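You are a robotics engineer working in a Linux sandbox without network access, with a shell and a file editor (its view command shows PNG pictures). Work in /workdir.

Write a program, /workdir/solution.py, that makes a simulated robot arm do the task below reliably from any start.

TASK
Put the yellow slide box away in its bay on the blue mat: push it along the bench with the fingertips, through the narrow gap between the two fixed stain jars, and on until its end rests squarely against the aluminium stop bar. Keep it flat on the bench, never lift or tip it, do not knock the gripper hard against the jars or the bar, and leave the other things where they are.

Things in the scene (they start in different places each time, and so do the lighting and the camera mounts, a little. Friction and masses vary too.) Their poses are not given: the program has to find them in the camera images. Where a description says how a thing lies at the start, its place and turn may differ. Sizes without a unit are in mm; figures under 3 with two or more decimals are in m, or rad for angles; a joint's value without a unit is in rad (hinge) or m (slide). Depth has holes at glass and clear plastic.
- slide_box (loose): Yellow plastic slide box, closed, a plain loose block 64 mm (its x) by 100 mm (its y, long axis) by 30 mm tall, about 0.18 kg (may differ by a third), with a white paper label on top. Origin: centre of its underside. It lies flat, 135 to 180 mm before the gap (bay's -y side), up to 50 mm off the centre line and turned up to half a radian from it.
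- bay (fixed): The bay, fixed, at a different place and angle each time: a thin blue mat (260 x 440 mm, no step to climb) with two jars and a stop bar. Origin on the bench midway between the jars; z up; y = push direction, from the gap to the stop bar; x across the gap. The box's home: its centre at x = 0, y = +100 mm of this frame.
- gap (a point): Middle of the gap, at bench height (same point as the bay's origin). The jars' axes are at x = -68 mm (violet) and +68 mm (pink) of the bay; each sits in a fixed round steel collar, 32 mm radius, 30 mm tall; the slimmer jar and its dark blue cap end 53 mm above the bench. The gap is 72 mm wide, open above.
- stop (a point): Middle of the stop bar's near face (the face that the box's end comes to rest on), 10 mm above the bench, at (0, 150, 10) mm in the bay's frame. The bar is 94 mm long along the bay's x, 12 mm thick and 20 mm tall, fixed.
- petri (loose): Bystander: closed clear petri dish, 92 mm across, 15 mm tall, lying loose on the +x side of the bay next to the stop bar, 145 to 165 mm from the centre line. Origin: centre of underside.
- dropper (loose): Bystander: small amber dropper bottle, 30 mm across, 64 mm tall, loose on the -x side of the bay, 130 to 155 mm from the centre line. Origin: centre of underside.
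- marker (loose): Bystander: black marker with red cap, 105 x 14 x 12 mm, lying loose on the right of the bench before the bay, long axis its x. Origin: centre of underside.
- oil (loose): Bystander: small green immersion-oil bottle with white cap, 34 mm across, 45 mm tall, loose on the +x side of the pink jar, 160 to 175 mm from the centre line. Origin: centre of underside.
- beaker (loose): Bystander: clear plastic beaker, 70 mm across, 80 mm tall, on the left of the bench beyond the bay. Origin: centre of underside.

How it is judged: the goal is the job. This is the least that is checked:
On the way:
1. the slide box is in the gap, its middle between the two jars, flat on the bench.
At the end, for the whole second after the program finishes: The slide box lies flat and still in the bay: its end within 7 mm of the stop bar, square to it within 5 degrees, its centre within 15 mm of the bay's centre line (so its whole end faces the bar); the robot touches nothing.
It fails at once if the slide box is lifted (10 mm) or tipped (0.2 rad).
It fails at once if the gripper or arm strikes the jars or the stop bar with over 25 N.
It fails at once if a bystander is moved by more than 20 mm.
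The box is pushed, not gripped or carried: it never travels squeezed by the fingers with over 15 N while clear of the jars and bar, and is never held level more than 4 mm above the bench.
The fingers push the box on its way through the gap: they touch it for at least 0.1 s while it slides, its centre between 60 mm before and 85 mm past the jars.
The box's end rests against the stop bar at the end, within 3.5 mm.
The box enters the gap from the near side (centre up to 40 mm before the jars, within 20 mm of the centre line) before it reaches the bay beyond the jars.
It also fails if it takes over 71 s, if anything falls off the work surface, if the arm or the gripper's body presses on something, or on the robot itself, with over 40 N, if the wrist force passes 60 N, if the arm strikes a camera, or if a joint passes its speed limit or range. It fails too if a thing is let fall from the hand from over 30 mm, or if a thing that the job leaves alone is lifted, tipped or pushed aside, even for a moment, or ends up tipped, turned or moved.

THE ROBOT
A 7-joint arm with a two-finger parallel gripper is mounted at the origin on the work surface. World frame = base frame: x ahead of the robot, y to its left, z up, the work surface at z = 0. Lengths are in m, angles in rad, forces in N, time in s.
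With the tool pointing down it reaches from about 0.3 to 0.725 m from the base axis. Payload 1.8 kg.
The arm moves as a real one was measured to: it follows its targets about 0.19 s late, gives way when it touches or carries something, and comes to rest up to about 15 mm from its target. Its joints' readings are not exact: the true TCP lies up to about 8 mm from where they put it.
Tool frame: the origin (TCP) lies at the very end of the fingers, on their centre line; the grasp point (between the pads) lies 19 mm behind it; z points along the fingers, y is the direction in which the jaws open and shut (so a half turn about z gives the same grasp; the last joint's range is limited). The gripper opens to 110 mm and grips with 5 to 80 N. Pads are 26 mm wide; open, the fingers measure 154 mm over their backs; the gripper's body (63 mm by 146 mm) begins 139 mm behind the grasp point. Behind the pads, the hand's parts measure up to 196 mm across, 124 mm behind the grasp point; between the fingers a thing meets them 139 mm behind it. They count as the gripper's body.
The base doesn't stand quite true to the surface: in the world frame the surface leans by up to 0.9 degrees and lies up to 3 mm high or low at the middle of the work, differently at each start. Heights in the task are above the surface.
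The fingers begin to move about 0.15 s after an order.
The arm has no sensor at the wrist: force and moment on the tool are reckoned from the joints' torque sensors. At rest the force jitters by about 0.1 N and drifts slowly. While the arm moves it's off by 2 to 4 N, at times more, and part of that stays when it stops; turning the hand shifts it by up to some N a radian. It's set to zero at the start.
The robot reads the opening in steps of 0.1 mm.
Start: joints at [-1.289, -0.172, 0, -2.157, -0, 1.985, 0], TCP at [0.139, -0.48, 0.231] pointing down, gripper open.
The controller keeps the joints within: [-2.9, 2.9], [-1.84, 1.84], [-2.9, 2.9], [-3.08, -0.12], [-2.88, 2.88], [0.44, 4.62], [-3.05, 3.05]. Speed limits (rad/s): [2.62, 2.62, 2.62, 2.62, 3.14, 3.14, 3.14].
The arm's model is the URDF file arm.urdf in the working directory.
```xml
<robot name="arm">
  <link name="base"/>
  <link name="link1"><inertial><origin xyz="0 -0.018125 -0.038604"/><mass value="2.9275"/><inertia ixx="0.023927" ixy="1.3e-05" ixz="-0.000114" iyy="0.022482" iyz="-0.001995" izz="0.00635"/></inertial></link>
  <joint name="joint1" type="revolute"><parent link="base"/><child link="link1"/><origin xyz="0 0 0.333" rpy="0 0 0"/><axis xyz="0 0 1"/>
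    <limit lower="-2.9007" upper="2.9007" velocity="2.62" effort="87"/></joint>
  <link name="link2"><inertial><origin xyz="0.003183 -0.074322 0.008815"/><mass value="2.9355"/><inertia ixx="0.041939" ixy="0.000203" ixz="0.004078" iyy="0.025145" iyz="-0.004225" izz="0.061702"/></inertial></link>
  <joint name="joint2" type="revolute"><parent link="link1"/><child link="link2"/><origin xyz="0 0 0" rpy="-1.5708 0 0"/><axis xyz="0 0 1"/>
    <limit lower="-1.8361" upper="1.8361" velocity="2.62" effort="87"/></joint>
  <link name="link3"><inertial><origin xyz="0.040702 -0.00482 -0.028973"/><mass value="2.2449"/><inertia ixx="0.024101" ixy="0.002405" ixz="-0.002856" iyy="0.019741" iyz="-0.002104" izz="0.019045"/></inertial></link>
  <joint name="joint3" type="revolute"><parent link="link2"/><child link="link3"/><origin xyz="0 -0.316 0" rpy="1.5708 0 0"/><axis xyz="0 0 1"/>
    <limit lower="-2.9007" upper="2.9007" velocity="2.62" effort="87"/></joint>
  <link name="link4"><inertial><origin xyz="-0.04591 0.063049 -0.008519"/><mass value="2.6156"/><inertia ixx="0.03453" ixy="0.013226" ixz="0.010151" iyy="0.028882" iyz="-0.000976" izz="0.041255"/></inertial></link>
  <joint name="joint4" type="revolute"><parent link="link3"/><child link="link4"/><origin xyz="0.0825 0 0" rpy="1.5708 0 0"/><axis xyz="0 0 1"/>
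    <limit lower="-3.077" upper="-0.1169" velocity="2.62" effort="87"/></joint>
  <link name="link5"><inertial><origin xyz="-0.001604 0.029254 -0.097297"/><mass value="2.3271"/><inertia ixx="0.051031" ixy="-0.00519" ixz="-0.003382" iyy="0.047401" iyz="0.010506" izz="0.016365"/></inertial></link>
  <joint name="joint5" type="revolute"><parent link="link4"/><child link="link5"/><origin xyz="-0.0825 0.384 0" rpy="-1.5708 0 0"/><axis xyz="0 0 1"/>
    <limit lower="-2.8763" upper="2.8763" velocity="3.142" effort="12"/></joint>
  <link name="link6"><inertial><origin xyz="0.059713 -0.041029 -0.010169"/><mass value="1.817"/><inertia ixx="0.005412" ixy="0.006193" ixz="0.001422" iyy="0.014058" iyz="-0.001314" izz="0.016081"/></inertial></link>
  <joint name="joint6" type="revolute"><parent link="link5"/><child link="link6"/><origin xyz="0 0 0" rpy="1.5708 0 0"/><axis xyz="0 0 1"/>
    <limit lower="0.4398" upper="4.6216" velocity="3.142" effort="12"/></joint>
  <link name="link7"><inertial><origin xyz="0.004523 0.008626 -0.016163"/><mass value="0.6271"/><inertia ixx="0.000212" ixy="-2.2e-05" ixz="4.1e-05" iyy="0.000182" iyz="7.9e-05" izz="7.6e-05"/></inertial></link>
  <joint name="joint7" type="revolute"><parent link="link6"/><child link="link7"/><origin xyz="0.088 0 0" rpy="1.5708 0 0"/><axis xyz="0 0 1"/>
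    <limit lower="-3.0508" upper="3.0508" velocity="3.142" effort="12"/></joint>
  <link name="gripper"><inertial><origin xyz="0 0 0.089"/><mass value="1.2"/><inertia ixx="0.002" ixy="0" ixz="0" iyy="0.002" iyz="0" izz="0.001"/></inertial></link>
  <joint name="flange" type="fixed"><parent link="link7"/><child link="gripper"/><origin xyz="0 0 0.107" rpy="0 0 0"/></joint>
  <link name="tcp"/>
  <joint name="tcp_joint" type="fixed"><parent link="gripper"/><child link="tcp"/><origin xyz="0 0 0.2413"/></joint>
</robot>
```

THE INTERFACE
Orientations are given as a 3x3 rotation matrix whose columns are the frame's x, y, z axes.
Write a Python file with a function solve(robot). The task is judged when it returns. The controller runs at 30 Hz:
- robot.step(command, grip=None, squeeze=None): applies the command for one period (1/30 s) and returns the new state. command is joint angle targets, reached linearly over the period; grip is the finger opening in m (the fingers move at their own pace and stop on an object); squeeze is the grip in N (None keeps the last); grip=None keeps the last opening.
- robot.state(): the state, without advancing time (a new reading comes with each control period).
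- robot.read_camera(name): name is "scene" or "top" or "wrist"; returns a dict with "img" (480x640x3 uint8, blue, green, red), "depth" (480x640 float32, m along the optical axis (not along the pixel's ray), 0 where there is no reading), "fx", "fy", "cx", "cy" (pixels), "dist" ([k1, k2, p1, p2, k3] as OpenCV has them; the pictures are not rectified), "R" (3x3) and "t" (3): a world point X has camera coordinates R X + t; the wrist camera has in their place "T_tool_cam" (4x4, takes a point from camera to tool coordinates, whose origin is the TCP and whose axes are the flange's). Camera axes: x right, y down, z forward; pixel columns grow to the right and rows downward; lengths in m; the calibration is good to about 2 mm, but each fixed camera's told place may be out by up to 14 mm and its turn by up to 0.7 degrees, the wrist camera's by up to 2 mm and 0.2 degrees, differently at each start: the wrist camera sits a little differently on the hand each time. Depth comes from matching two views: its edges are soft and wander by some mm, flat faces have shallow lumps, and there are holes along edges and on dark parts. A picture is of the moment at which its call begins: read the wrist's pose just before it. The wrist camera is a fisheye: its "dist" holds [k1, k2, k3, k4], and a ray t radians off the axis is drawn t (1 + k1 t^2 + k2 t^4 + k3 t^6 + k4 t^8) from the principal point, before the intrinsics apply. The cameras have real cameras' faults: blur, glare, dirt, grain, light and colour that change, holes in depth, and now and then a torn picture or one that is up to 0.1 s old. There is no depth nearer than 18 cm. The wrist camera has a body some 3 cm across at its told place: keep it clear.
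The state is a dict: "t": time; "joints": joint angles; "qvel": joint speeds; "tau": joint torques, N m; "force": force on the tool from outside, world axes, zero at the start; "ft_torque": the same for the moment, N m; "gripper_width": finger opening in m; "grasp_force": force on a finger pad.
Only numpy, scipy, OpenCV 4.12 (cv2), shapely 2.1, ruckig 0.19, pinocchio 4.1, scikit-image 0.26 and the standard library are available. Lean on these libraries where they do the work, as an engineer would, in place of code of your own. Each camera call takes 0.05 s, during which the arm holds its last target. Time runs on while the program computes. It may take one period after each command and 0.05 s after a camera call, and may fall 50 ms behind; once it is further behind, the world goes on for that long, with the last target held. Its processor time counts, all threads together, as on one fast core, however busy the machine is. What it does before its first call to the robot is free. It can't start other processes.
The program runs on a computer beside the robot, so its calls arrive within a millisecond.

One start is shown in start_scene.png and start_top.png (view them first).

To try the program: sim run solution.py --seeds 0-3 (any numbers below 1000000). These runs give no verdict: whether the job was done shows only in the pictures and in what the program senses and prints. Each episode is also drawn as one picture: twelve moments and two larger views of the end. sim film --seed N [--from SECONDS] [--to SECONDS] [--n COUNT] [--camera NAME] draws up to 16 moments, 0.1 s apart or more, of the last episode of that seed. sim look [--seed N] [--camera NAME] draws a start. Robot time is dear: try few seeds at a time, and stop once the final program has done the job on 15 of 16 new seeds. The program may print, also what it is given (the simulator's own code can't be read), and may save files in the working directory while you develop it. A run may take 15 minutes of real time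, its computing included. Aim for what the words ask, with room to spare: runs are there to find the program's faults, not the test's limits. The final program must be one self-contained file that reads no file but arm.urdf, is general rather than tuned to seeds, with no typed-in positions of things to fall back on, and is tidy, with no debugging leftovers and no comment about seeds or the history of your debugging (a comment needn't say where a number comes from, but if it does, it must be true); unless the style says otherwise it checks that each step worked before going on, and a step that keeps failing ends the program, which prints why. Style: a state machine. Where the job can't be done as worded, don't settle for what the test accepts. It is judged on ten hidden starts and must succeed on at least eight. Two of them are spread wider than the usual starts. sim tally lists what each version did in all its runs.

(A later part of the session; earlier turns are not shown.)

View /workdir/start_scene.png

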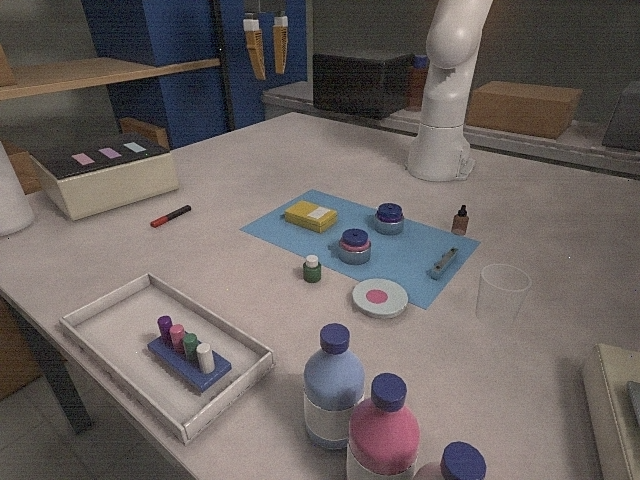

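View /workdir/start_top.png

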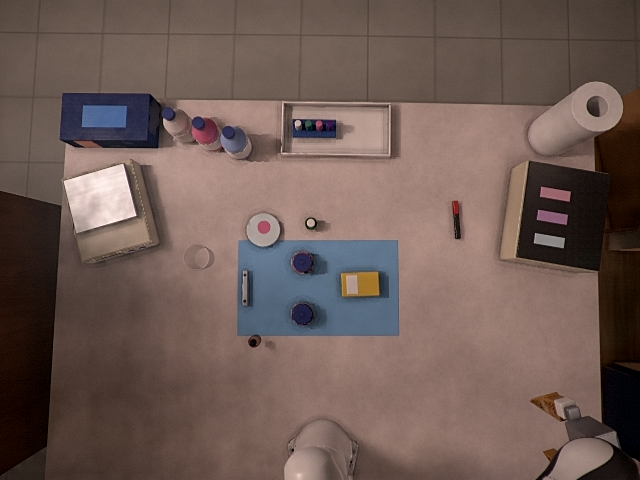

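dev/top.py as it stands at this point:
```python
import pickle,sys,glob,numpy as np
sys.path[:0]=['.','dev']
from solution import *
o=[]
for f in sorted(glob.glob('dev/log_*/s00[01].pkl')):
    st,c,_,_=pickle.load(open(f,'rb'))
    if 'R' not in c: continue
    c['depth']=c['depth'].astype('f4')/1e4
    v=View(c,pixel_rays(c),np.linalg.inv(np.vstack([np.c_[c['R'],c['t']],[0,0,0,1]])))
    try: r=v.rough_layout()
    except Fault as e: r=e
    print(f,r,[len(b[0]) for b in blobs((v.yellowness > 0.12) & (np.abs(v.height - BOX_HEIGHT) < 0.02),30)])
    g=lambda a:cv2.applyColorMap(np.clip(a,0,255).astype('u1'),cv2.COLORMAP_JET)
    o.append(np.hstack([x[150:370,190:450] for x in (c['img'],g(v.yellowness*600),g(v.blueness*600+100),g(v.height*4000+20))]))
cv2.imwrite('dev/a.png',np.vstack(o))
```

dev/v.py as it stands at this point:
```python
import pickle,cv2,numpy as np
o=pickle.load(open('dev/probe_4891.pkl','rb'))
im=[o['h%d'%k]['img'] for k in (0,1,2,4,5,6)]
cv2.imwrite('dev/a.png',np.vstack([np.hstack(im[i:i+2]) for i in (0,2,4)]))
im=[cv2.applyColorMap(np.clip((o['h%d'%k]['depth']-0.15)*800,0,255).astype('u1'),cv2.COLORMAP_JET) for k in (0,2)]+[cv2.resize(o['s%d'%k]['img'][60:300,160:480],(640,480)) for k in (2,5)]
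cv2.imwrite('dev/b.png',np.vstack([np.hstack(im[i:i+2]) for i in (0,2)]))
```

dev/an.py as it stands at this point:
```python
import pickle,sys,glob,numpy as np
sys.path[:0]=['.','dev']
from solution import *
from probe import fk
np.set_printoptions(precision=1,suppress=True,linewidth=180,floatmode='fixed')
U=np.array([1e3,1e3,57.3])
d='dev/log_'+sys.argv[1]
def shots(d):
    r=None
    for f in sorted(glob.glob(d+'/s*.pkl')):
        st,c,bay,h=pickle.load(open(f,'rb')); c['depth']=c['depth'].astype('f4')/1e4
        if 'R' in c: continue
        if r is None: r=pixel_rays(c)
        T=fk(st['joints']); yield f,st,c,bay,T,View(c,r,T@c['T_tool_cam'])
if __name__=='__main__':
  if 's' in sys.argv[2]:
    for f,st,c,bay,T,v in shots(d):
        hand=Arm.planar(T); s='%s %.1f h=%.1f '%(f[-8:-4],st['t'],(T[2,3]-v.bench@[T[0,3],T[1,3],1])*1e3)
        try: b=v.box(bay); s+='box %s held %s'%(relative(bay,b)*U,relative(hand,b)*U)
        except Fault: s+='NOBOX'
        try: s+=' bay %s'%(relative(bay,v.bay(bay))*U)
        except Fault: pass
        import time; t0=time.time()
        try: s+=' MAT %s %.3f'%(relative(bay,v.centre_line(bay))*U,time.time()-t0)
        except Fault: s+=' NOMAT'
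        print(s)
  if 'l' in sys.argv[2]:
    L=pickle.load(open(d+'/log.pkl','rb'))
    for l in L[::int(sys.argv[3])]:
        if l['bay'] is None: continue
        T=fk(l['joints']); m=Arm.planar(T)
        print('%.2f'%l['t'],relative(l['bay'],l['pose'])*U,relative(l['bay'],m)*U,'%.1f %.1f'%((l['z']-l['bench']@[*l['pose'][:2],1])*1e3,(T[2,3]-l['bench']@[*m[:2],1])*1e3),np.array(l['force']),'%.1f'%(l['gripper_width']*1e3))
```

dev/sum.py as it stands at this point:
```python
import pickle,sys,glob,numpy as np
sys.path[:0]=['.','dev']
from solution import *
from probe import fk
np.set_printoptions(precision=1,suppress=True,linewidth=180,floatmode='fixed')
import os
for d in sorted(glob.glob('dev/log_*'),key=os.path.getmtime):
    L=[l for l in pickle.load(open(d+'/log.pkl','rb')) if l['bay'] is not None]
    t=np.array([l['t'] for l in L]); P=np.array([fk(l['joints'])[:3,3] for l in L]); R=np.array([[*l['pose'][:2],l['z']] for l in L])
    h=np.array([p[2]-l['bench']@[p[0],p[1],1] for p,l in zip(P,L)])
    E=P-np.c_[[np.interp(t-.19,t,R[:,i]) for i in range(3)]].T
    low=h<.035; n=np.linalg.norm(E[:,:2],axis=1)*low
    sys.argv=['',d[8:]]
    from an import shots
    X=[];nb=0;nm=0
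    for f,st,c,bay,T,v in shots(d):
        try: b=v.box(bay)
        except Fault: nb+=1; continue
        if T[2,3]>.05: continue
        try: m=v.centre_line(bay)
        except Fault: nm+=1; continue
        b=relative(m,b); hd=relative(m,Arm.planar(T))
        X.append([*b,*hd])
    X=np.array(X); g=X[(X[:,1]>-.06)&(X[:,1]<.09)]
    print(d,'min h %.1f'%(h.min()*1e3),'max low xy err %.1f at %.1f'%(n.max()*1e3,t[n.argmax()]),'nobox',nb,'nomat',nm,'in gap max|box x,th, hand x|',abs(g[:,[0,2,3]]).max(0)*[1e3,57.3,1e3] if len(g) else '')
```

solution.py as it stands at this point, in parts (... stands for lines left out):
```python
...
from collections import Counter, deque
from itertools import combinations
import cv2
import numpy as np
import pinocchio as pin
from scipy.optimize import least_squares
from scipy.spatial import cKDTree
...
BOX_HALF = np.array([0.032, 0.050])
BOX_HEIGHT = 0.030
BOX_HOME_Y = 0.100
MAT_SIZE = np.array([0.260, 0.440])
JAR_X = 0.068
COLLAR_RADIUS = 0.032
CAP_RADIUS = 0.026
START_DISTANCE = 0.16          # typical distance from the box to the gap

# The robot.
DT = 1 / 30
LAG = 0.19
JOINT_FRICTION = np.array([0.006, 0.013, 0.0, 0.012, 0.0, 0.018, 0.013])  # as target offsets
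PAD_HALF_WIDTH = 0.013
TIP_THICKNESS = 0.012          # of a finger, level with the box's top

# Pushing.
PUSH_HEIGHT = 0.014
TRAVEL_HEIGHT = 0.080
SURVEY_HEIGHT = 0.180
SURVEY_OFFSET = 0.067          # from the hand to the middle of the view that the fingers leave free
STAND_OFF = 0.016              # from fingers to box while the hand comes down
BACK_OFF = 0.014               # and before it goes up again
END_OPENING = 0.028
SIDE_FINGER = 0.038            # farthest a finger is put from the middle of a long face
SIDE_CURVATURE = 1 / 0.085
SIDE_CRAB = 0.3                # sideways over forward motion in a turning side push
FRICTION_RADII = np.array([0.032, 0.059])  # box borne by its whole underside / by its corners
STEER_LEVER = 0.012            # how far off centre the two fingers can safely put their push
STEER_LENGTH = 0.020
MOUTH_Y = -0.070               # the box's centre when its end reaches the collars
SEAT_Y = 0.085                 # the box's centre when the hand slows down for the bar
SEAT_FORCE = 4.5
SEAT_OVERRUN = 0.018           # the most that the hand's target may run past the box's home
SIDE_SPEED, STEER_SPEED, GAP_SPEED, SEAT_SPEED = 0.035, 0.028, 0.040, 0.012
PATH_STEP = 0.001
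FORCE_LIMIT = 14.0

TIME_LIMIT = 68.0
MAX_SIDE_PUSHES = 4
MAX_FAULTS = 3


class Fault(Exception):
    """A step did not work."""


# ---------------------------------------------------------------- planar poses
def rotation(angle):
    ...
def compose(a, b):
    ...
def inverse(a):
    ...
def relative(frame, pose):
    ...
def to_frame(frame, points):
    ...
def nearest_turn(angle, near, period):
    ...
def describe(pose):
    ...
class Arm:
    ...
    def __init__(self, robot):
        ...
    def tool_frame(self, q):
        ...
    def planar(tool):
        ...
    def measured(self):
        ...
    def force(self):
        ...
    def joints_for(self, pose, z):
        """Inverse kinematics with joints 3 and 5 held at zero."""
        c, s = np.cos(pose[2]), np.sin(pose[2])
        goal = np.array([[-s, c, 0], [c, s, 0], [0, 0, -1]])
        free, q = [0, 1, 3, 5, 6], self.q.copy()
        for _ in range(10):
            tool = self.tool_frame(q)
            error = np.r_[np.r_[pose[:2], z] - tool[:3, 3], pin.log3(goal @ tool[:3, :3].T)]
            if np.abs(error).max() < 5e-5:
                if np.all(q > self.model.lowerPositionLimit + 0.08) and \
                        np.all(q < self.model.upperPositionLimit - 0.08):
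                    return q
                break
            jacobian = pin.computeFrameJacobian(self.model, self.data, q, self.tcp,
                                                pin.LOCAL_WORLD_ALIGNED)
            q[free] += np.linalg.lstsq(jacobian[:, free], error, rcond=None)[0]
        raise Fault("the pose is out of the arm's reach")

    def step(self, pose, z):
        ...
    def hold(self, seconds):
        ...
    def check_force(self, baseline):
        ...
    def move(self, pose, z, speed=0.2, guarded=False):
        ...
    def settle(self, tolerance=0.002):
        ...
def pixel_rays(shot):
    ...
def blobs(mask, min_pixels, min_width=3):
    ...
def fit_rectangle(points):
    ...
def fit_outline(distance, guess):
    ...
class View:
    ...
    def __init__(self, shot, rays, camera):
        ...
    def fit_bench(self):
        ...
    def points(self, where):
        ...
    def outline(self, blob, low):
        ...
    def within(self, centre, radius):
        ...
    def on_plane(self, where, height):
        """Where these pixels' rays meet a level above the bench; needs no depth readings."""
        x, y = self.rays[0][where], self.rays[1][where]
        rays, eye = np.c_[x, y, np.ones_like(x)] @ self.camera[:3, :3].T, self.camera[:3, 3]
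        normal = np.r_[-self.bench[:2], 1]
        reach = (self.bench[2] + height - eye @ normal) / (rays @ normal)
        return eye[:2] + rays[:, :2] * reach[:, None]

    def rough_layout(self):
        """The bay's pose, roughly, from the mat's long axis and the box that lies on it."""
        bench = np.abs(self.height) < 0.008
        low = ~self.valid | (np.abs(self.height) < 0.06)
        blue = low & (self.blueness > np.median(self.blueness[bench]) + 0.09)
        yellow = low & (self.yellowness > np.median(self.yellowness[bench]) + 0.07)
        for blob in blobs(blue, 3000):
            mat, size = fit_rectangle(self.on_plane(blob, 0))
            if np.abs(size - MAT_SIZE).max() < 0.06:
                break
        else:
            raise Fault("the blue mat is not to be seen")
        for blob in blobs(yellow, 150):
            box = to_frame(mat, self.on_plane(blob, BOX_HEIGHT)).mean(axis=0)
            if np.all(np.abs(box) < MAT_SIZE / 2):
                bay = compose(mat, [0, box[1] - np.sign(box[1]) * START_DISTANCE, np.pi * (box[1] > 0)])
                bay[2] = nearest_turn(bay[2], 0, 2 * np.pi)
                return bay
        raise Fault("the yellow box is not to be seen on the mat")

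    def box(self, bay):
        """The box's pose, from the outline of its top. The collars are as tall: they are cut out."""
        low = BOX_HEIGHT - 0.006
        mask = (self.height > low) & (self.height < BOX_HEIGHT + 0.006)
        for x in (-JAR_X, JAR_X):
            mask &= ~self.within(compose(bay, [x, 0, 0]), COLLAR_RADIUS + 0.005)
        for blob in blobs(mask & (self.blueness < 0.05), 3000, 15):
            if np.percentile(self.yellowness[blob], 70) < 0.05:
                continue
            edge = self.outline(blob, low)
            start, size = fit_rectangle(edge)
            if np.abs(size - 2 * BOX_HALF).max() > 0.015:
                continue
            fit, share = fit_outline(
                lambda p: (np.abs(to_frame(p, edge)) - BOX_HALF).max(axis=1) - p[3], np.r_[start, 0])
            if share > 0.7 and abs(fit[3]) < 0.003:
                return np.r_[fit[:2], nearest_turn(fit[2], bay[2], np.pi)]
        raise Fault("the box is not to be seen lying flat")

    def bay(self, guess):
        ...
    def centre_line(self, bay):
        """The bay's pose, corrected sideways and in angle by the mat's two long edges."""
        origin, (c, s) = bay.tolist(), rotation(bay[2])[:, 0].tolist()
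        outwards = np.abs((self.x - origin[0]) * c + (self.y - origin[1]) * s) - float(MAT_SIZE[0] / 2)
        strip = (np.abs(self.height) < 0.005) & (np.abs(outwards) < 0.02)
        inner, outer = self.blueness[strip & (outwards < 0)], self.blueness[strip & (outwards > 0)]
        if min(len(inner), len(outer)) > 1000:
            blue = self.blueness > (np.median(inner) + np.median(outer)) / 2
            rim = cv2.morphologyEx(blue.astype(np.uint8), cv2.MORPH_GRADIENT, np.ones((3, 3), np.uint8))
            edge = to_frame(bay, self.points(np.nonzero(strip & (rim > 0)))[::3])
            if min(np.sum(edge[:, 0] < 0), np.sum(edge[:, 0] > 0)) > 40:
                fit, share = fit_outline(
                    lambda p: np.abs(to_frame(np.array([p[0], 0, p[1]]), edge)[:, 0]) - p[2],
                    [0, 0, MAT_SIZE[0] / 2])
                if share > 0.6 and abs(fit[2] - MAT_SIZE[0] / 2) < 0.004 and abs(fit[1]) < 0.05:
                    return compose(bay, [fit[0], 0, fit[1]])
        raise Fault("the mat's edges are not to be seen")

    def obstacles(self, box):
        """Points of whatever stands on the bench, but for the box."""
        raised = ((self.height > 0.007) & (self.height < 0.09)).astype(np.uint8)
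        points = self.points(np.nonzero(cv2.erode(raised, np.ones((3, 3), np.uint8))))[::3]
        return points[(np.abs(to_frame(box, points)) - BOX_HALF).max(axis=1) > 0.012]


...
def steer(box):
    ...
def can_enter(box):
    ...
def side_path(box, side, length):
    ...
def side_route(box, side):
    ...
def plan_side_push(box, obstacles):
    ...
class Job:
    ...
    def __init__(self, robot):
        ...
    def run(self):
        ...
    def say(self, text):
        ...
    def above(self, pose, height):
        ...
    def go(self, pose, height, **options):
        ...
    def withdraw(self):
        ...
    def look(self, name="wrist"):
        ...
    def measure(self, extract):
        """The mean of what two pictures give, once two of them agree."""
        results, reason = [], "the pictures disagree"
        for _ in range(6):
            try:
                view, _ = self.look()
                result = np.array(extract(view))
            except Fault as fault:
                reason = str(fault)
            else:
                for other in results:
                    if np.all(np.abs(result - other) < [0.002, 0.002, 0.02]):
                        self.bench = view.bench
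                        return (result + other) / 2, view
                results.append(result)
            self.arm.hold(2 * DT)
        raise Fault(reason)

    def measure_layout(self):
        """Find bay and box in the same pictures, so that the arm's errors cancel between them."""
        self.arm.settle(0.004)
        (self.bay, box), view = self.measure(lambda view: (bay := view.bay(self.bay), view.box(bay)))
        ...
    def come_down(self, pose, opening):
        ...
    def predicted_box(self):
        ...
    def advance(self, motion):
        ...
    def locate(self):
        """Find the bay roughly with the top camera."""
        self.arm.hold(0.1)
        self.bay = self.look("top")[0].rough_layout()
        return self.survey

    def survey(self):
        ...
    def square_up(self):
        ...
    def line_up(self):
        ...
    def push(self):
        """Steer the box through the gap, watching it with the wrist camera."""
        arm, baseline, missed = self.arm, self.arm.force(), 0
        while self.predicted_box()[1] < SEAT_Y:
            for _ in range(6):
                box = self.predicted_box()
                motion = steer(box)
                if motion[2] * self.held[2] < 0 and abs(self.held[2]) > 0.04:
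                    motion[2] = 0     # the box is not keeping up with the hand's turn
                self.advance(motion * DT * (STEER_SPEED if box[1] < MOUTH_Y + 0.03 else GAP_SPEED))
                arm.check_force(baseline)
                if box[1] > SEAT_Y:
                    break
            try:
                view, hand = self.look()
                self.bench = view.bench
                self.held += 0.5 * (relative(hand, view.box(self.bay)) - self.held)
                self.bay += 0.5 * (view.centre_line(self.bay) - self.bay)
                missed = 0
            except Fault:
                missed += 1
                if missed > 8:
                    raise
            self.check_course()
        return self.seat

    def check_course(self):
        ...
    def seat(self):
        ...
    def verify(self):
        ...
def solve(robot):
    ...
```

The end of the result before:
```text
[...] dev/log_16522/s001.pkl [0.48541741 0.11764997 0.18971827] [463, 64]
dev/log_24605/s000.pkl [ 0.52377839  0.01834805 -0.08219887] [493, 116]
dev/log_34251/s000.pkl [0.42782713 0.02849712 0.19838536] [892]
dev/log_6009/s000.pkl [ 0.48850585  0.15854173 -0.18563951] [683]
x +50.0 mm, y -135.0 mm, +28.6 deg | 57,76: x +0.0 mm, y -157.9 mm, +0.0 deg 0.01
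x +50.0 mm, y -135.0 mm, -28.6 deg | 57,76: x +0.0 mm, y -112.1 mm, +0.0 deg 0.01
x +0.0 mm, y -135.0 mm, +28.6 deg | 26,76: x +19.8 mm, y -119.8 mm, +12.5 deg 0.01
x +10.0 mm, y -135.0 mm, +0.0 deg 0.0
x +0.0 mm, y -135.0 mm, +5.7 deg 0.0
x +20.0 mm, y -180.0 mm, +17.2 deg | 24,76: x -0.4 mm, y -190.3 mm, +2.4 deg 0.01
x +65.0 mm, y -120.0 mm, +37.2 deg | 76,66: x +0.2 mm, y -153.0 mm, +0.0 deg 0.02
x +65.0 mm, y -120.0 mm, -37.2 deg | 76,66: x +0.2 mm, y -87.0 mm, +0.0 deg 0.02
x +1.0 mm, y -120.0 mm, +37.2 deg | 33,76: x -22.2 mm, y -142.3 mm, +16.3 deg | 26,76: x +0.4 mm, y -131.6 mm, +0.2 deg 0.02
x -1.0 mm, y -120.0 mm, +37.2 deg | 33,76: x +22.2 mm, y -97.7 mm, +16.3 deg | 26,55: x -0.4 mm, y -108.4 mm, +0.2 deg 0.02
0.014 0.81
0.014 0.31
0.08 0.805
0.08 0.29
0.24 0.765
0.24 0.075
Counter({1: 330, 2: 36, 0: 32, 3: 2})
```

```bash
cd /workdir; python - <<'E'
s=open('solution.py').read()
def rep(a,b):
    global s
    assert s.count(a)==1,(a,s.count(a)); s=s.replace(a,b)
rep('''        """Inverse kinematics with joints 3 and 5 held at zero."""
        c, s = np.cos(pose[2]), np.sin(pose[2])
        goal = np.array([[-s, c, 0], [c, s, 0], [0, 0, -1]])
''','''        """Inverse kinematics with joints 3 and 5 at zero. Near the base the hand leans outwards."""
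        c, s = np.cos(pose[2]), np.sin(pose[2])
        radius = np.hypot(pose[0], pose[1])
        lean = max(0, UPRIGHT_RADIUS - radius) / WRIST_TO_TIP
        goal = pin.exp3(np.array([-pose[1], pose[0], 0]) * lean / radius) @ [[-s, c, 0], [c, s, 0], [0, 0, -1]]
''')
rep("PAD_HALF_WIDTH = 0.013\n","UPRIGHT_RADIUS = 0.325         # nearer to the base the elbow cannot fold enough for an upright hand\nWRIST_TO_TIP = 0.348\nPAD_HALF_WIDTH = 0.013\n")
open('solution.py','w').write(s)
E
python - <<'E'
import sys,os; sys.path[:0]=['/workdir']
from solution import *
class R:
    def state(s): return dict(t=0,joints=[-1.289,-.172,0,-2.157,0,1.985,0],force=np.zeros(3))
a=Arm(R()); z=.014
for u in np.linspace(0,1,50): a.q=a.joints_for(a.pose*(1-u)+u*np.array([.4,0,-1.57]),a.z*(1-u)+u*z)
for x in np.arange(.34,.19,-.02):
    a.q=a.joints_for([x,0,-1.57],z); print(round(x,2),a.q.round(2),a.tool_frame(a.q)[:3,2].round(2))
E
cat > dev/scan.py <<'E'
import subprocess,sys,pickle,os
sys.path[:0]=['.']
from solution import *
c=pickle.load(open('dev/probe_4891.pkl','rb'))['top']; rays=pixel_rays(c); cam=np.linalg.inv(np.vstack([np.c_[c['R'],c['t']],[0,0,0,1]]))
for seed in range(100,170):
    f=subprocess.run(['sim','look','--seed',str(seed),'--camera','top'],capture_output=True,text=True).stdout.split()[-1]
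    v=View(dict(c,img=cv2.imread(f)),rays,cam); os.remove(f)
    try:
        bay=v.rough_layout()
        for b in blobs(v.yellowness>np.median(v.yellowness)+.06,300):
            p,sz=fit_rectangle(v.on_plane(b,.03))
            if np.abs(to_frame(bay,p[:2])-[0,-.16]).max()<.09: break
        p[2]=nearest_turn(p[2],bay[2],np.pi); r=relative(bay,p)
        print(seed,bay.round(2),describe(r),'r_hand %.3f'%np.hypot(*compose(p,[np.sign(r[0])*.061,0,0])[:2]))
    except Fault as e: print(seed,e)
E
time python dev/scan.py
```

```text
0.34 [-0.   -0.27  0.   -2.91  0.    2.64 -0.  ] [ 0.  0. -1.]
0.32 [-0.   -0.32  0.   -2.96  0.    2.62 -0.  ] [-0.01  0.   -1.  ]
0.3 [-0.   -0.34  0.   -2.95  0.    2.54 -0.  ] [-0.07  0.   -1.  ]
0.28 [-0.   -0.35  0.   -2.95  0.    2.47 -0.  ] [-0.13  0.   -0.99]
0.26 [-0.   -0.35  0.   -2.95  0.    2.41 -0.  ] [-0.19  0.   -0.98]
0.24 [ 0.   -0.35  0.   -2.95  0.    2.35 -0.  ] [-0.24  0.   -0.97]
0.22 [ 0.   -0.35  0.   -2.94  0.    2.29 -0.  ] [-0.3   0.   -0.95]
0.2 [ 0.   -0.34  0.   -2.94  0.    2.24 -0.  ] [-0.35  0.   -0.94]
100 [ 0.47  0.05 -0.28] x +47.3 mm, y -160.2 mm, +24.1 deg r_hand 0.542
101 [ 0.57 -0.03  0.07] x -24.1 mm, y -159.2 mm, +83.5 deg r_hand 0.606
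102 [ 0.47 -0.07 -0.11] x +16.5 mm, y -154.8 mm, +6.0 deg r_hand 0.580
103 [ 0.6  -0.1   0.28] x +37.9 mm, y -159.0 mm, -81.9 deg r_hand 0.769
104 [ 0.52 -0.02  0.15] x -4.8 mm, y -159.8 mm, -22.9 deg r_hand 0.502
105 [0.56 0.05 0.  ] x -11.7 mm, y -140.5 mm, +0.8 deg r_hand 0.500
106 [0.52 0.02 0.02] x +41.2 mm, y -156.2 mm, -18.7 deg r_hand 0.640
107 [ 0.47 -0.05  0.18] x -1.7 mm, y -141.7 mm, +28.4 deg r_hand 0.503
108 [ 0.46 -0.09 -0.12] x -28.1 mm, y -139.9 mm, +21.4 deg r_hand 0.432
109 [ 0.53 -0.03 -0.12] x +8.7 mm, y -138.2 mm, -0.1 deg r_hand 0.610
110 [0.53 0.01 0.02] x -23.7 mm, y -159.9 mm, -80.9 deg r_hand 0.509
111 [ 0.45 -0.15  0.14] x +34.3 mm, y -155.8 mm, +28.3 deg r_hand 0.616
112 [ 0.53  0.03 -0.34] x -45.1 mm, y -159.6 mm, -13.7 deg r_hand 0.392
113 [ 0.55 -0.06  0.09] x -11.4 mm, y -158.5 mm, +71.5 deg r_hand 0.605
114 [ 0.54 -0.12  0.14] x +7.8 mm, y -160.1 mm, +0.8 deg r_hand 0.688
115 [ 0.54 -0.05  0.25] x -54.8 mm, y -159.8 mm, +81.3 deg r_hand 0.601
116 [ 0.53 -0.02  0.36] x +1.0 mm, y -160.8 mm, -86.6 deg r_hand 0.656
117 [ 0.45 -0.11 -0.08] x -0.2 mm, y -159.9 mm, -6.3 deg r_hand 0.458
118 [ 0.59  0.   -0.15] x +10.1 mm, y -158.9 mm, -67.1 deg r_hand 0.629
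119 [0.58 0.12 0.29] x +43.4 mm, y -159.8 mm, +5.3 deg r_hand 0.725
120 [ 0.53 -0.15  0.13] x +4.6 mm, y -159.1 mm, +83.2 deg r_hand 0.609
121 [0.42 0.08 0.08] x +8.5 mm, y -159.8 mm, -4.1 deg r_hand 0.513
122 [ 0.5  -0.11 -0.08] x -18.9 mm, y -141.5 mm, -27.2 deg r_hand 0.472
123 [ 0.5   0.03 -0.21] x +548.6 mm, y +675.3 mm, +13.3 deg r_hand 1.366
124 [0.55 0.13 0.19] x +14.1 mm, y -159.8 mm, +5.4 deg r_hand 0.655
125 [ 0.51 -0.02 -0.18] x -33.4 mm, y -159.1 mm, -70.0 deg r_hand 0.456
126 [0.58 0.16 0.36] x -40.9 mm, y -154.3 mm, +25.2 deg r_hand 0.551
127 [ 0.56 -0.03  0.29] x -14.9 mm, y -157.8 mm, -72.4 deg r_hand 0.569
128 [ 0.55  0.02 -0.05] x -36.5 mm, y -159.7 mm, -69.4 deg r_hand 0.497
129 [ 0.48 -0.02  0.31] x +25.1 mm, y -158.9 mm, +80.3 deg r_hand 0.553
130 [ 0.47 -0.04 -0.07] x +25.1 mm, y -158.5 mm, -1.7 deg r_hand 0.585
131 [ 0.58  0.02 -0.24] x -44.1 mm, y -140.6 mm, +5.2 deg r_hand 0.455
132 [0.48 0.03 0.31] x +32.9 mm, y -154.5 mm, +26.6 deg r_hand 0.605
133 [0.51 0.03 0.07] x +16.8 mm, y -159.8 mm, -68.5 deg r_hand 0.595
134 [0.55 0.09 0.22] x -17.5 mm, y -159.5 mm, -81.4 deg r_hand 0.542
135 [ 0.5  -0.    0.37] x -27.6 mm, y -160.0 mm, +0.4 deg r_hand 0.507
136 [ 0.56  0.05 -0.07] x +32.0 mm, y -159.8 mm, -17.2 deg r_hand 0.656
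137 [ 0.53 -0.02  0.12] x -5.5 mm, y -154.4 mm, -10.1 deg r_hand 0.508
138 [0.53 0.07 0.34] x +32.9 mm, y -154.0 mm, -18.4 deg r_hand 0.674
139 [ 0.48 -0.06 -0.31] x +40.9 mm, y -153.2 mm, -15.1 deg r_hand 0.583
140 [ 0.45  0.04 -0.18] x +8.6 mm, y -154.2 mm, -15.5 deg r_hand 0.506
141 [ 0.48 -0.01 -0.21] x -0.1 mm, y -158.8 mm, +79.4 deg r_hand 0.474
142 [ 0.53 -0.05  0.35] x +26.5 mm, y -160.0 mm, -14.3 deg r_hand 0.696
143 [0.52 0.14 0.14] x +19.6 mm, y -160.0 mm, -22.1 deg r_hand 0.623
144 [ 0.5  -0.07 -0.25] x -20.4 mm, y -160.0 mm, +18.5 deg r_hand 0.440
145 [ 0.44 -0.06 -0.18] x +40.6 mm, y -159.5 mm, +13.6 deg r_hand 0.557
146 [ 0.54 -0.02 -0.1 ] x +38.8 mm, y -154.3 mm, +13.0 deg r_hand 0.644
147 [0.46 0.09 0.06] x +26.2 mm, y -139.2 mm, +11.2 deg r_hand 0.553
148 [ 0.43 -0.01  0.16] x -11.7 mm, y -159.3 mm, -16.3 deg r_hand 0.416
149 [0.48 0.03 0.16] x -5.3 mm, y -159.9 mm, +29.7 deg r_hand 0.481
150 the yellow box is not to be seen on the mat
151 [ 0.56 -0.09  0.12] x -5.2 mm, y -140.6 mm, +22.8 deg r_hand 0.579
152 [ 0.52 -0.11  0.07] x -0.0 mm, y -158.9 mm, +80.3 deg r_hand 0.619
153 [0.46 0.13 0.25] x -12.5 mm, y -160.4 mm, +5.0 deg r_hand 0.437
154 [ 0.44  0.08 -0.21] x +42.2 mm, y -160.1 mm, +22.2 deg r_hand 0.516
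155 [0.51 0.02 0.11] x -28.0 mm, y -154.1 mm, +21.0 deg r_hand 0.471
156 [ 0.5  -0.13 -0.25] x -20.8 mm, y -160.6 mm, -75.5 deg r_hand 0.493
157 [ 0.48  0.04 -0.2 ] x -15.9 mm, y -139.9 mm, +12.3 deg r_hand 0.388
158 [0.51 0.04 0.09] x +24.5 mm, y -141.5 mm, +27.5 deg r_hand 0.597
159 [ 0.45 -0.07 -0.13] x +53.5 mm, y -158.5 mm, -68.0 deg r_hand 0.580
160 [ 0.46 -0.02  0.09] x +9.4 mm, y -159.5 mm, -28.2 deg r_hand 0.576
161 [ 0.44  0.05 -0.14] x +6.8 mm, y -159.9 mm, -14.2 deg r_hand 0.501
162 [ 0.56 -0.09  0.21] x -51.1 mm, y -154.9 mm, -16.6 deg r_hand 0.542
163 [ 0.61 -0.03  0.25] x -28.7 mm, y -142.0 mm, -22.8 deg r_hand 0.576
164 [ 0.52 -0.07 -0.23] x -34.8 mm, y -141.9 mm, -26.4 deg r_hand 0.436
165 [ 0.59 -0.05  0.31] x +36.0 mm, y -141.8 mm, +28.0 deg r_hand 0.721
166 [ 0.5   0.06 -0.2 ] x +42.1 mm, y -154.5 mm, -19.1 deg r_hand 0.576
167 [ 0.43 -0.07 -0.22] x +29.2 mm, y -137.9 mm, +15.9 deg r_hand 0.532
168 [0.54 0.06 0.22] x +9.2 mm, y -159.8 mm, +89.8 deg r_hand 0.573
169 [0.45 0.14 0.15] x -29.3 mm, y -159.8 mm, +10.6 deg r_hand 0.392

real	6m29.053s
user	0m10.501s
sys	0m2.035s
```

```bash
cd /workdir; rm -r dev/log_*; cat solution.py dev/tail.py > dev/run.py; for s in 150 123 107 165; do sim run dev/run.py --seeds $s; done; python dev/sum.py; python dev/top.py
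```

View /workdir/dev/a.png

```text
seed 150: ran (1.75 s)
  peaks (forces smoothed over 0.04 s; joint_speed as a share of its limit): {'wrist_N': 0.06, 'joint_speed': 0.0}
  printed:
    [  0.1 s] LOCATE: the yellow box is not to be seen on the mat
    [  0.2 s] LOCATE: the yellow box is not to be seen on the mat
    [  0.4 s] LOCATE: the yellow box is not to be seen on the mat
    [  0.4 s] giving up: LOCATE keeps failing
    dev/log_14002
seed 150 drawn, picture: /workdir/pics/film_13_150.png
1 run
seed 123: ran (36.13 s)
  peaks (forces smoothed over 0.04 s; joint_speed as a share of its limit): {'wrist_N': 8.03, 'joint_speed': 0.52}
  printed:
    [  0.1 s] LOCATE: the yellow box is not to be seen on the mat
    [  4.0 s] box at x -32.3 mm, y -142.5 mm, -12.2 deg
    [ 13.9 s] box at x +2.1 mm, y -146.1 mm, +0.2 deg
    [ 30.8 s] stopped pushing at 4.8 N
    [ 34.8 s] done: box at x -0.4 mm, y +99.7 mm, +0.5 deg
    dev/log_1390
seed 123 drawn, picture: /workdir/pics/film_14_123.png
1 run
seed 107: ran (37.08 s)
  peaks (forces smoothed over 0.04 s; joint_speed as a share of its limit): {'wrist_N': 8.07, 'joint_speed': 0.48}
  printed:
    [  3.2 s] box at x -1.3 mm, y -175.4 mm, +27.9 deg
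    [ 13.6 s] box at x +17.6 mm, y -166.4 mm, +11.5 deg
    [ 31.7 s] stopped pushing at 4.9 N
    [ 35.7 s] done: box at x -2.3 mm, y +99.7 mm, +0.2 deg
    dev/log_26464
seed 107 drawn, picture: /workdir/pics/film_15_107.png
1 run
seed 165: ran (38.63 s)
  peaks (forces smoothed over 0.04 s; joint_speed as a share of its limit): {'wrist_N': 7.18, 'joint_speed': 0.47}
  printed:
    [  3.7 s] box at x +35.3 mm, y -173.3 mm, +27.4 deg
    [ 14.6 s] box at x -3.5 mm, y -187.7 mm, +0.4 deg
    [ 33.3 s] stopped pushing at 4.7 N
    [ 37.3 s] done: box at x -1.7 mm, y +99.0 mm, -0.3 deg
    dev/log_25547
seed 165 drawn, picture: /workdir/pics/film_16_165.png
1 run
dev/log_1390/s000.pkl the yellow box is not to be seen on the mat [209]
dev/log_1390/s001.pkl [ 0.48965722  0.03837393 -0.21286207] [209]
dev/log_14002/s000.pkl the yellow box is not to be seen on the mat []
dev/log_14002/s001.pkl the yellow box is not to be seen on the mat []
dev/log_25547/s000.pkl [ 0.56177097 -0.05670878  0.30602414] [490, 135]
dev/log_26464/s000.pkl [ 0.44357053 -0.06807184  0.16224417] [483, 119]
Traceback (most recent call last):
  File "/workdir/dev/sum.py", line 11, in <module>
    E=P-np.c_[[np.interp(t-.19,t,R[:,i]) for i in range(3)]].T
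                                 ~^^^^^
IndexError: too many indices for array: array is 1-dimensional, but 2 were indexed
```

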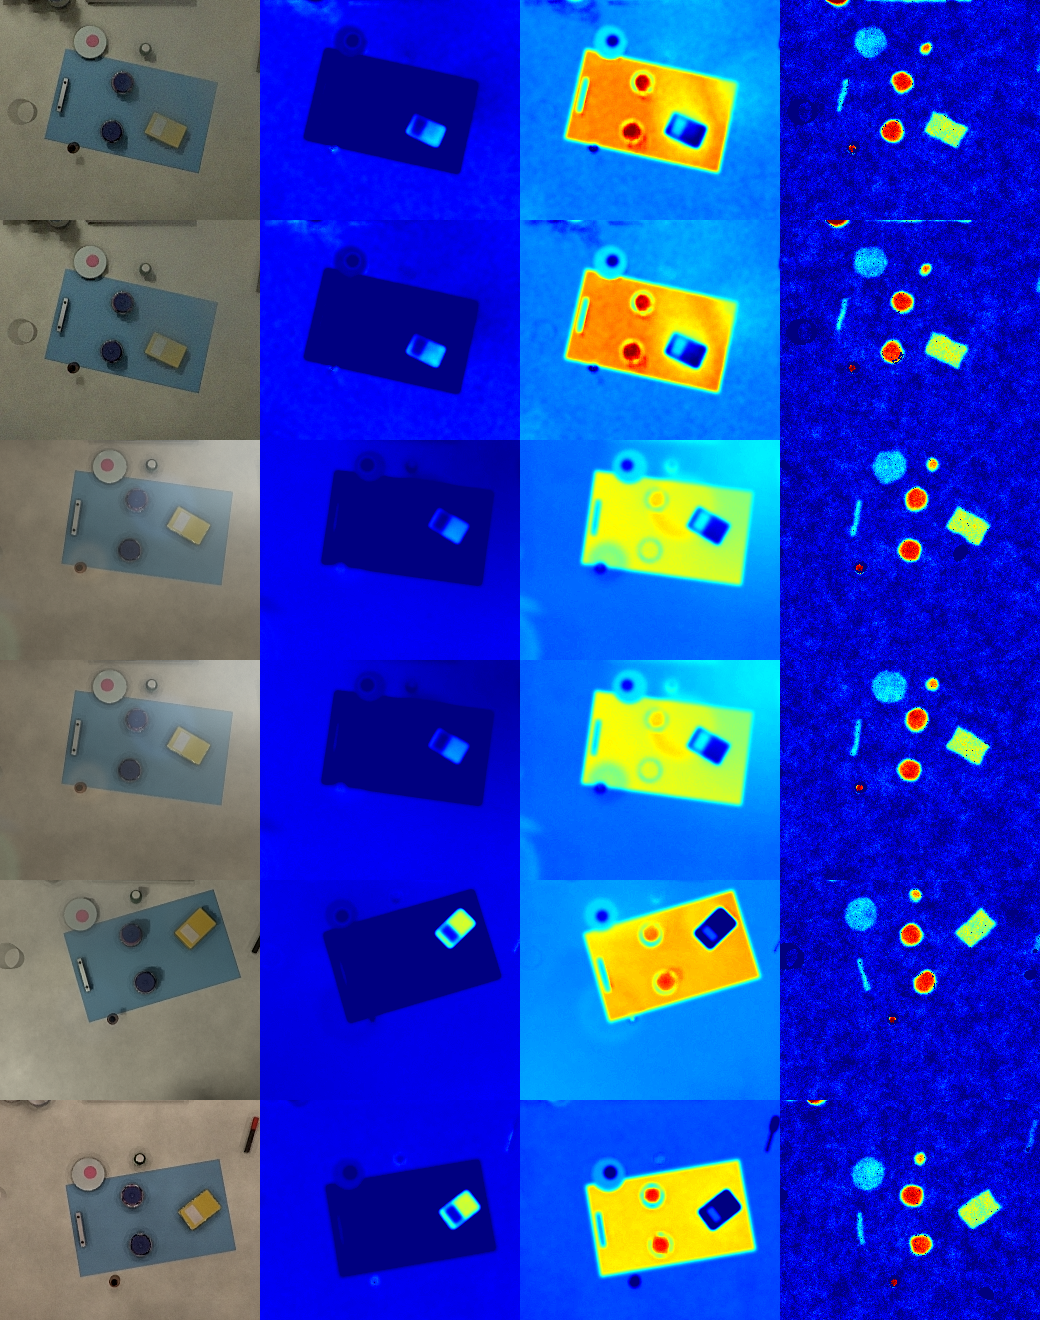

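```bash
cd /workdir; python - <<'E'
s=open('solution.py').read()
def rep(a,b):
    global s
    assert s.count(a)==1,(a,s.count(a)); s=s.replace(a,b)
a=s.index("    def rough_layout"); b=s.index("    def box(self, bay)")
s=s[:a]+'''    def mat(self):
        """The mat's pose, give or take a half turn: a patch of its size, bluer than the bench."""
        level = ~self.valid | (np.abs(self.height) < 0.02)
        neutral = np.median(self.blueness[np.abs(self.height) < 0.008])
        for contrast in (0.09, 0.06, 0.13, 0.04):
            for blob in blobs(level & (self.blueness > neutral + contrast), 3000):
                pose, size = fit_rectangle(self.on_plane(blob, 0))
                if np.abs(size - MAT_SIZE).max() < 0.04:
                    return pose
        raise Fault("the blue mat is not to be seen")

    def rough_layout(self):
        """The bay's pose, roughly, from the mat and its yellowest spot, which is the box."""
        mat, grid = self.mat(), np.s_[::2, ::2]
        points = to_frame(mat, self.on_plane(grid, BOX_HEIGHT))
        inner = np.all(np.abs(points) < MAT_SIZE / 2 - 0.045, axis=1)
        yellowness = cv2.blur(self.yellowness, (7, 7))[grid].ravel()[inner]
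        plain, peak = np.median(yellowness), yellowness.max()
        if peak < plain + 0.05:
            raise Fault("the yellow box is not to be seen on the mat")
        along = np.median(points[inner][yellowness > plain + 0.7 * (peak - plain), 1])
        bay = compose(mat, [0, along - np.sign(along) * START_DISTANCE, np.pi * (along > 0)])
        return np.r_[bay[:2], nearest_turn(bay[2], 0, 2 * np.pi)]

'''+s[b:]
rep("x, y = self.rays[0][where], self.rays[1][where]","x, y = self.rays[0][where].ravel(), self.rays[1][where].ravel()")
rep('''blobs(mask & (self.blueness < 0.05), 3000, 15):
            if np.percentile(self.yellowness[blob], 70) < 0.05:
                continue
''','''blobs(mask, 3000, 15):
''')
a=s.index("        origin, (c, s) = bay.tolist()"); b=s.index("    def obstacles(")
s=s[:a]+'''        origin, (c, s) = bay.tolist(), rotation(bay[2])[:, 0].tolist()
        across = (self.x - origin[0]) * c + (self.y - origin[1]) * s
        level, edges = np.abs(self.height) < 0.005, []
        for side in (-1, 1):
            outwards = side * across - float(MAT_SIZE[0] / 2)
            strip = level & (np.abs(outwards) < 0.02)
            inner, outer = self.blueness[strip & (outwards < 0)], self.blueness[strip & (outwards > 0)]
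            if min(len(inner), len(outer)) < 500:
                return None
            blue = self.blueness > (np.median(inner) + np.median(outer)) / 2
            rim = cv2.morphologyEx(blue.astype(np.uint8), cv2.MORPH_GRADIENT, np.ones((3, 3), np.uint8))
            edges.append(self.points(np.nonzero(strip & (rim > 0)))[::3])
        if min(map(len, edges)) < 40:
            return None
        edge = to_frame(bay, np.vstack(edges))
        fit, share = fit_outline(lambda p: np.abs(to_frame(np.array([p[0], 0, p[1]]), edge)[:, 0]) - p[2],
                                 [0, 0, MAT_SIZE[0] / 2])
        if share < 0.6 or abs(fit[2] - MAT_SIZE[0] / 2) > 0.004 or abs(fit[1]) > 0.05:
            return None
        return compose(bay, [fit[0], 0, fit[1]])

'''+s[b:]
rep('''corrected sideways and in angle by the mat's two long edges."""''','''corrected sideways and in angle by the mat's long edges, or None."""''')
rep('''                self.bench = view.bench
                self.held += 0.5 * (relative(hand, view.box(self.bay)) - self.held)
                self.bay += 0.5 * (view.centre_line(self.bay) - self.bay)
                missed = 0
            except Fault:
                missed += 1
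                if missed > 8:
                    raise
''','''                self.bench = view.bench
                if (bay := view.centre_line(self.bay)) is not None:
                    self.bay += 0.5 * (bay - self.bay)
                self.held += 0.5 * (relative(hand, view.box(self.bay)) - self.held)
                missed = 0
            except Fault:
                missed += 1
                if missed > MAX_MISSED_PICTURES:
                    raise
''')
rep("MAX_FAULTS = 3\n","MAX_MISSED_PICTURES = 6\nMAX_FAULTS = 4\n")
rep('''        """Find the bay roughly with the top camera."""
        self.arm.hold(0.1)
        self.bay = self.look("top")[0].rough_layout()''','''        """Find the bay roughly; the fixed cameras take turns if that fails."""
        self.arm.hold(0.1)
        view, _ = self.look(("top", "scene")[self.faults["LOCATE"] % 2])
        self.bay = view.rough_layout()''')
open('solution.py','w').write(s)
for f in ('dev/an.py','dev/sum.py'):
    t=open(f).read().replace("except Fault: s+=' NOMAT'","except TypeError: s+=' NOMAT'").replace("        try: m=v.centre_line(bay)\n        except Fault: nm+=1; continue","        m=v.centre_line(bay)\n        if m is None: nm+=1; continue").replace("    t=np.array([l['t']","    if not L: continue\n    t=np.array([l['t']")
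    open(f,'w').write(t)
E
python dev/top.py; python dev/sum.py; python - <<'E'
import sys,pickle,time; sys.path[:0]=['/workdir']
from solution import *
o=pickle.load(open('dev/probe_4891.pkl','rb'))
for k in ('top','scene'):
    c=o[k]; t=time.time(); print(View(c,pixel_rays(c),np.linalg.inv(np.vstack([np.c_[c['R'],c['t']],[0,0,0,1]]))).rough_layout(),time.time()-t)
E
python dev/an.py 26464 s | head -32;  python dev/an.py 25547 s | tail -3
```

```text
dev/log_1390/s000.pkl [ 0.49253738  0.05154664 -0.21339204] [209]
dev/log_1390/s001.pkl [ 0.49212004  0.04976866 -0.21286207] [209]
dev/log_14002/s000.pkl [ 0.53924065 -0.00923617 -0.12397188] []
dev/log_14002/s001.pkl [ 0.53891909 -0.00918326 -0.12305109] []
dev/log_25547/s000.pkl [ 0.55956533 -0.04972779  0.30602414] [490, 135]
dev/log_26464/s000.pkl [ 0.44291581 -0.06407189  0.16224417] [483, 119]
dev/log_1390 min h 12.3 max low xy err 8.0 at 31.0 nobox 0 nomat 0 in gap max|box x,th, hand x| [3.0 0.6 3.0]
dev/log_26464 min h 12.1 max low xy err 8.7 at 19.4 nobox 0 nomat 0 in gap max|box x,th, hand x| [1.4 0.4 3.9]
dev/log_25547 min h 8.0 max low xy err 10.8 at 11.8 nobox 0 nomat 0 in gap max|box x,th, hand x| [1.3 0.5 1.3]
[ 0.52853181  0.04533934 -0.28626625] 0.13273191452026367
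[ 0.52890664  0.10340526 -0.28383558] 0.09982705116271973
s001 3.1 h=174.8 box [   2.6 -135.3   29.1] held [ 52.8  67.2 119.0] bay [-0.4 40.0  1.3] MAT [-2.3  0.0  1.4] 0.022
s002 3.2 h=174.8 box [   2.2 -135.3   29.4] held [ 52.8  66.8 119.3] bay [-0.5 40.0  1.4] MAT [-1.5  0.0  1.3] 0.022
s003 13.5 h=177.9 box [  18.2 -166.4   11.3] held [ 80.1  88.5 101.4] bay [ 0.9 -0.1 -0.3] MAT [ 0.5 -0.0 -0.1] 0.018
s004 13.6 h=178.8 box [  18.0 -166.7   11.4] held [ 79.8  86.9 101.5] bay [ 1.1 -0.2 -0.1] MAT [ 0.3  0.0 -0.1] 0.019
s005 18.6 h=16.3 box [  17.3 -166.5   12.0] held [-0.2 79.0  0.4] MAT [-1.9  0.0  0.4] 0.019
s006 18.7 h=16.3 box [  17.3 -166.6   11.9] held [-0.2 78.9  0.3] MAT [-1.9  0.0  0.5] 0.020
s007 19.9 h=14.6 box [  18.1 -166.2   11.3] held [-1.1 64.3  0.1] MAT [ 0.3  0.0 -0.0] 0.020
s008 20.2 h=15.8 box [  17.6 -164.9   10.2] held [ 1.1 61.5  0.2] MAT [-0.3  0.0  0.1] 0.021
s009 20.4 h=14.0 box [  15.2 -158.9    8.2] held [ 2.0 61.2 -0.1] MAT [ 0.2  0.0 -0.0] 0.020
s010 20.7 h=14.2 box [  12.8 -152.8    6.5] held [ 2.2 61.3 -0.3] MAT [ 0.2  0.0 -0.1] 0.020
s011 20.9 h=14.2 box [  10.2 -147.9    4.8] held [ 2.7 61.5 -0.7] MAT [-0.1  0.0  0.1] 0.020
s012 21.2 h=14.1 box [   7.7 -142.4    4.1] held [ 2.5 61.3 -0.1] MAT [ 0.1  0.0 -0.0] 0.020
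s013 21.4 h=14.1 box [   5.6 -136.8    3.1] held [ 2.5 61.3 -0.1] MAT [ 0.1 -0.0 -0.1] 0.019
s014 21.7 h=14.0 box [   3.9 -131.3    2.5] held [ 2.3 61.4 -0.1] MAT [0.2 0.0 0.0] 0.019
s015 21.9 h=14.0 box [   2.7 -125.5    1.9] held [ 2.4 61.4  0.0] MAT [ 0.0  0.0 -0.0] 0.019
s016 22.2 h=13.9 box [   1.9 -120.1    1.3] held [ 2.4 61.3 -0.2] MAT [-0.0 -0.0  0.1] 0.022
s017 22.4 h=13.9 box [   1.1 -114.4    1.1] held [ 2.4 61.4 -0.0] MAT [ 0.2  0.0 -0.0] 0.022
s018 22.7 h=13.8 box [   0.6 -108.9    0.8] held [ 2.4 61.3 -0.0] MAT [ 0.2  0.0 -0.0] 0.020
s019 22.9 h=13.8 box [   0.3 -103.3    0.6] held [ 2.4 61.4 -0.1] MAT [0.1 0.0 0.0] 0.021
s020 23.2 h=13.8 box [  0.0 -97.5   0.4] held [ 2.4 61.5 -0.1] MAT [ 0.1 -0.0  0.0] 0.023
s021 23.4 h=13.8 box [ -0.2 -92.1   0.4] held [ 2.4 61.4 -0.1] MAT [0.0 0.0 0.1] 0.021
s022 23.7 h=13.8 box [ -0.4 -86.4   0.1] held [ 2.3 61.5 -0.2] MAT [0.1 0.0 0.0] 0.020
s023 23.9 h=13.8 box [ -0.5 -80.8   0.2] held [ 2.3 61.4 -0.1] MAT [ 0.2  0.0 -0.0] 0.019
s024 24.2 h=13.8 box [ -0.6 -75.5   0.0] held [ 2.4 61.2 -0.2] MAT [ 0.0  0.0 -0.0] 0.019
s025 24.4 h=13.8 box [ -0.6 -69.7   0.3] held [ 2.3 61.4  0.1] MAT [0.1 0.0 0.1] 0.019
s026 24.7 h=13.8 box [ -0.6 -64.1   0.0] held [ 2.4 61.4 -0.1] MAT [ 0.2  0.0 -0.0] 0.019
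s027 24.9 h=13.8 box [ -0.8 -58.6   0.1] held [ 2.3 61.3 -0.0] MAT [ 0.1 -0.0  0.1] 0.019
s028 25.2 h=13.8 box [ -0.7 -53.0   0.1] held [ 2.4 61.3  0.0] MAT [ 0.2  0.0 -0.1] 0.019
s029 25.4 h=13.8 box [ -0.7 -47.5  -0.2] held [ 2.4 61.2 -0.3] MAT [ 0.2 -0.0 -0.0] 0.019
s030 25.7 h=13.8 box [ -0.6 -41.9  -0.2] held [ 2.4 61.2 -0.3] MAT [0.2 0.0 0.0] 0.019
s031 25.9 h=13.8 box [ -0.5 -34.8  -0.2] held [ 2.5 61.5 -0.4] MAT [0.2 0.0 0.1] 0.019
s032 26.2 h=13.8 box [ -0.5 -26.3  -0.2] held [ 2.4 61.4 -0.4] MAT [0.4 0.0 0.0] 0.019
s049 31.1 h=13.7 box [-0.9 80.5 -0.2] held [-2.2 61.8 -0.1] bay [ 0.1  5.8 -0.2] MAT [ 0.4  0.0 -0.0] 0.014
s050 37.2 h=179.5 box [-3.3 97.7 -0.6] held [ -1.2 116.0  -0.7] bay [-2.3 -1.1 -0.5] MAT [-2.0  0.0 -0.3] 0.016
s051 37.3 h=178.9 box [-3.4 98.2 -0.6] held [ -2.3 117.0  -0.6] bay [-2.2 -1.1 -0.2] MAT [-2.1  0.0 -0.4] 0.015
```

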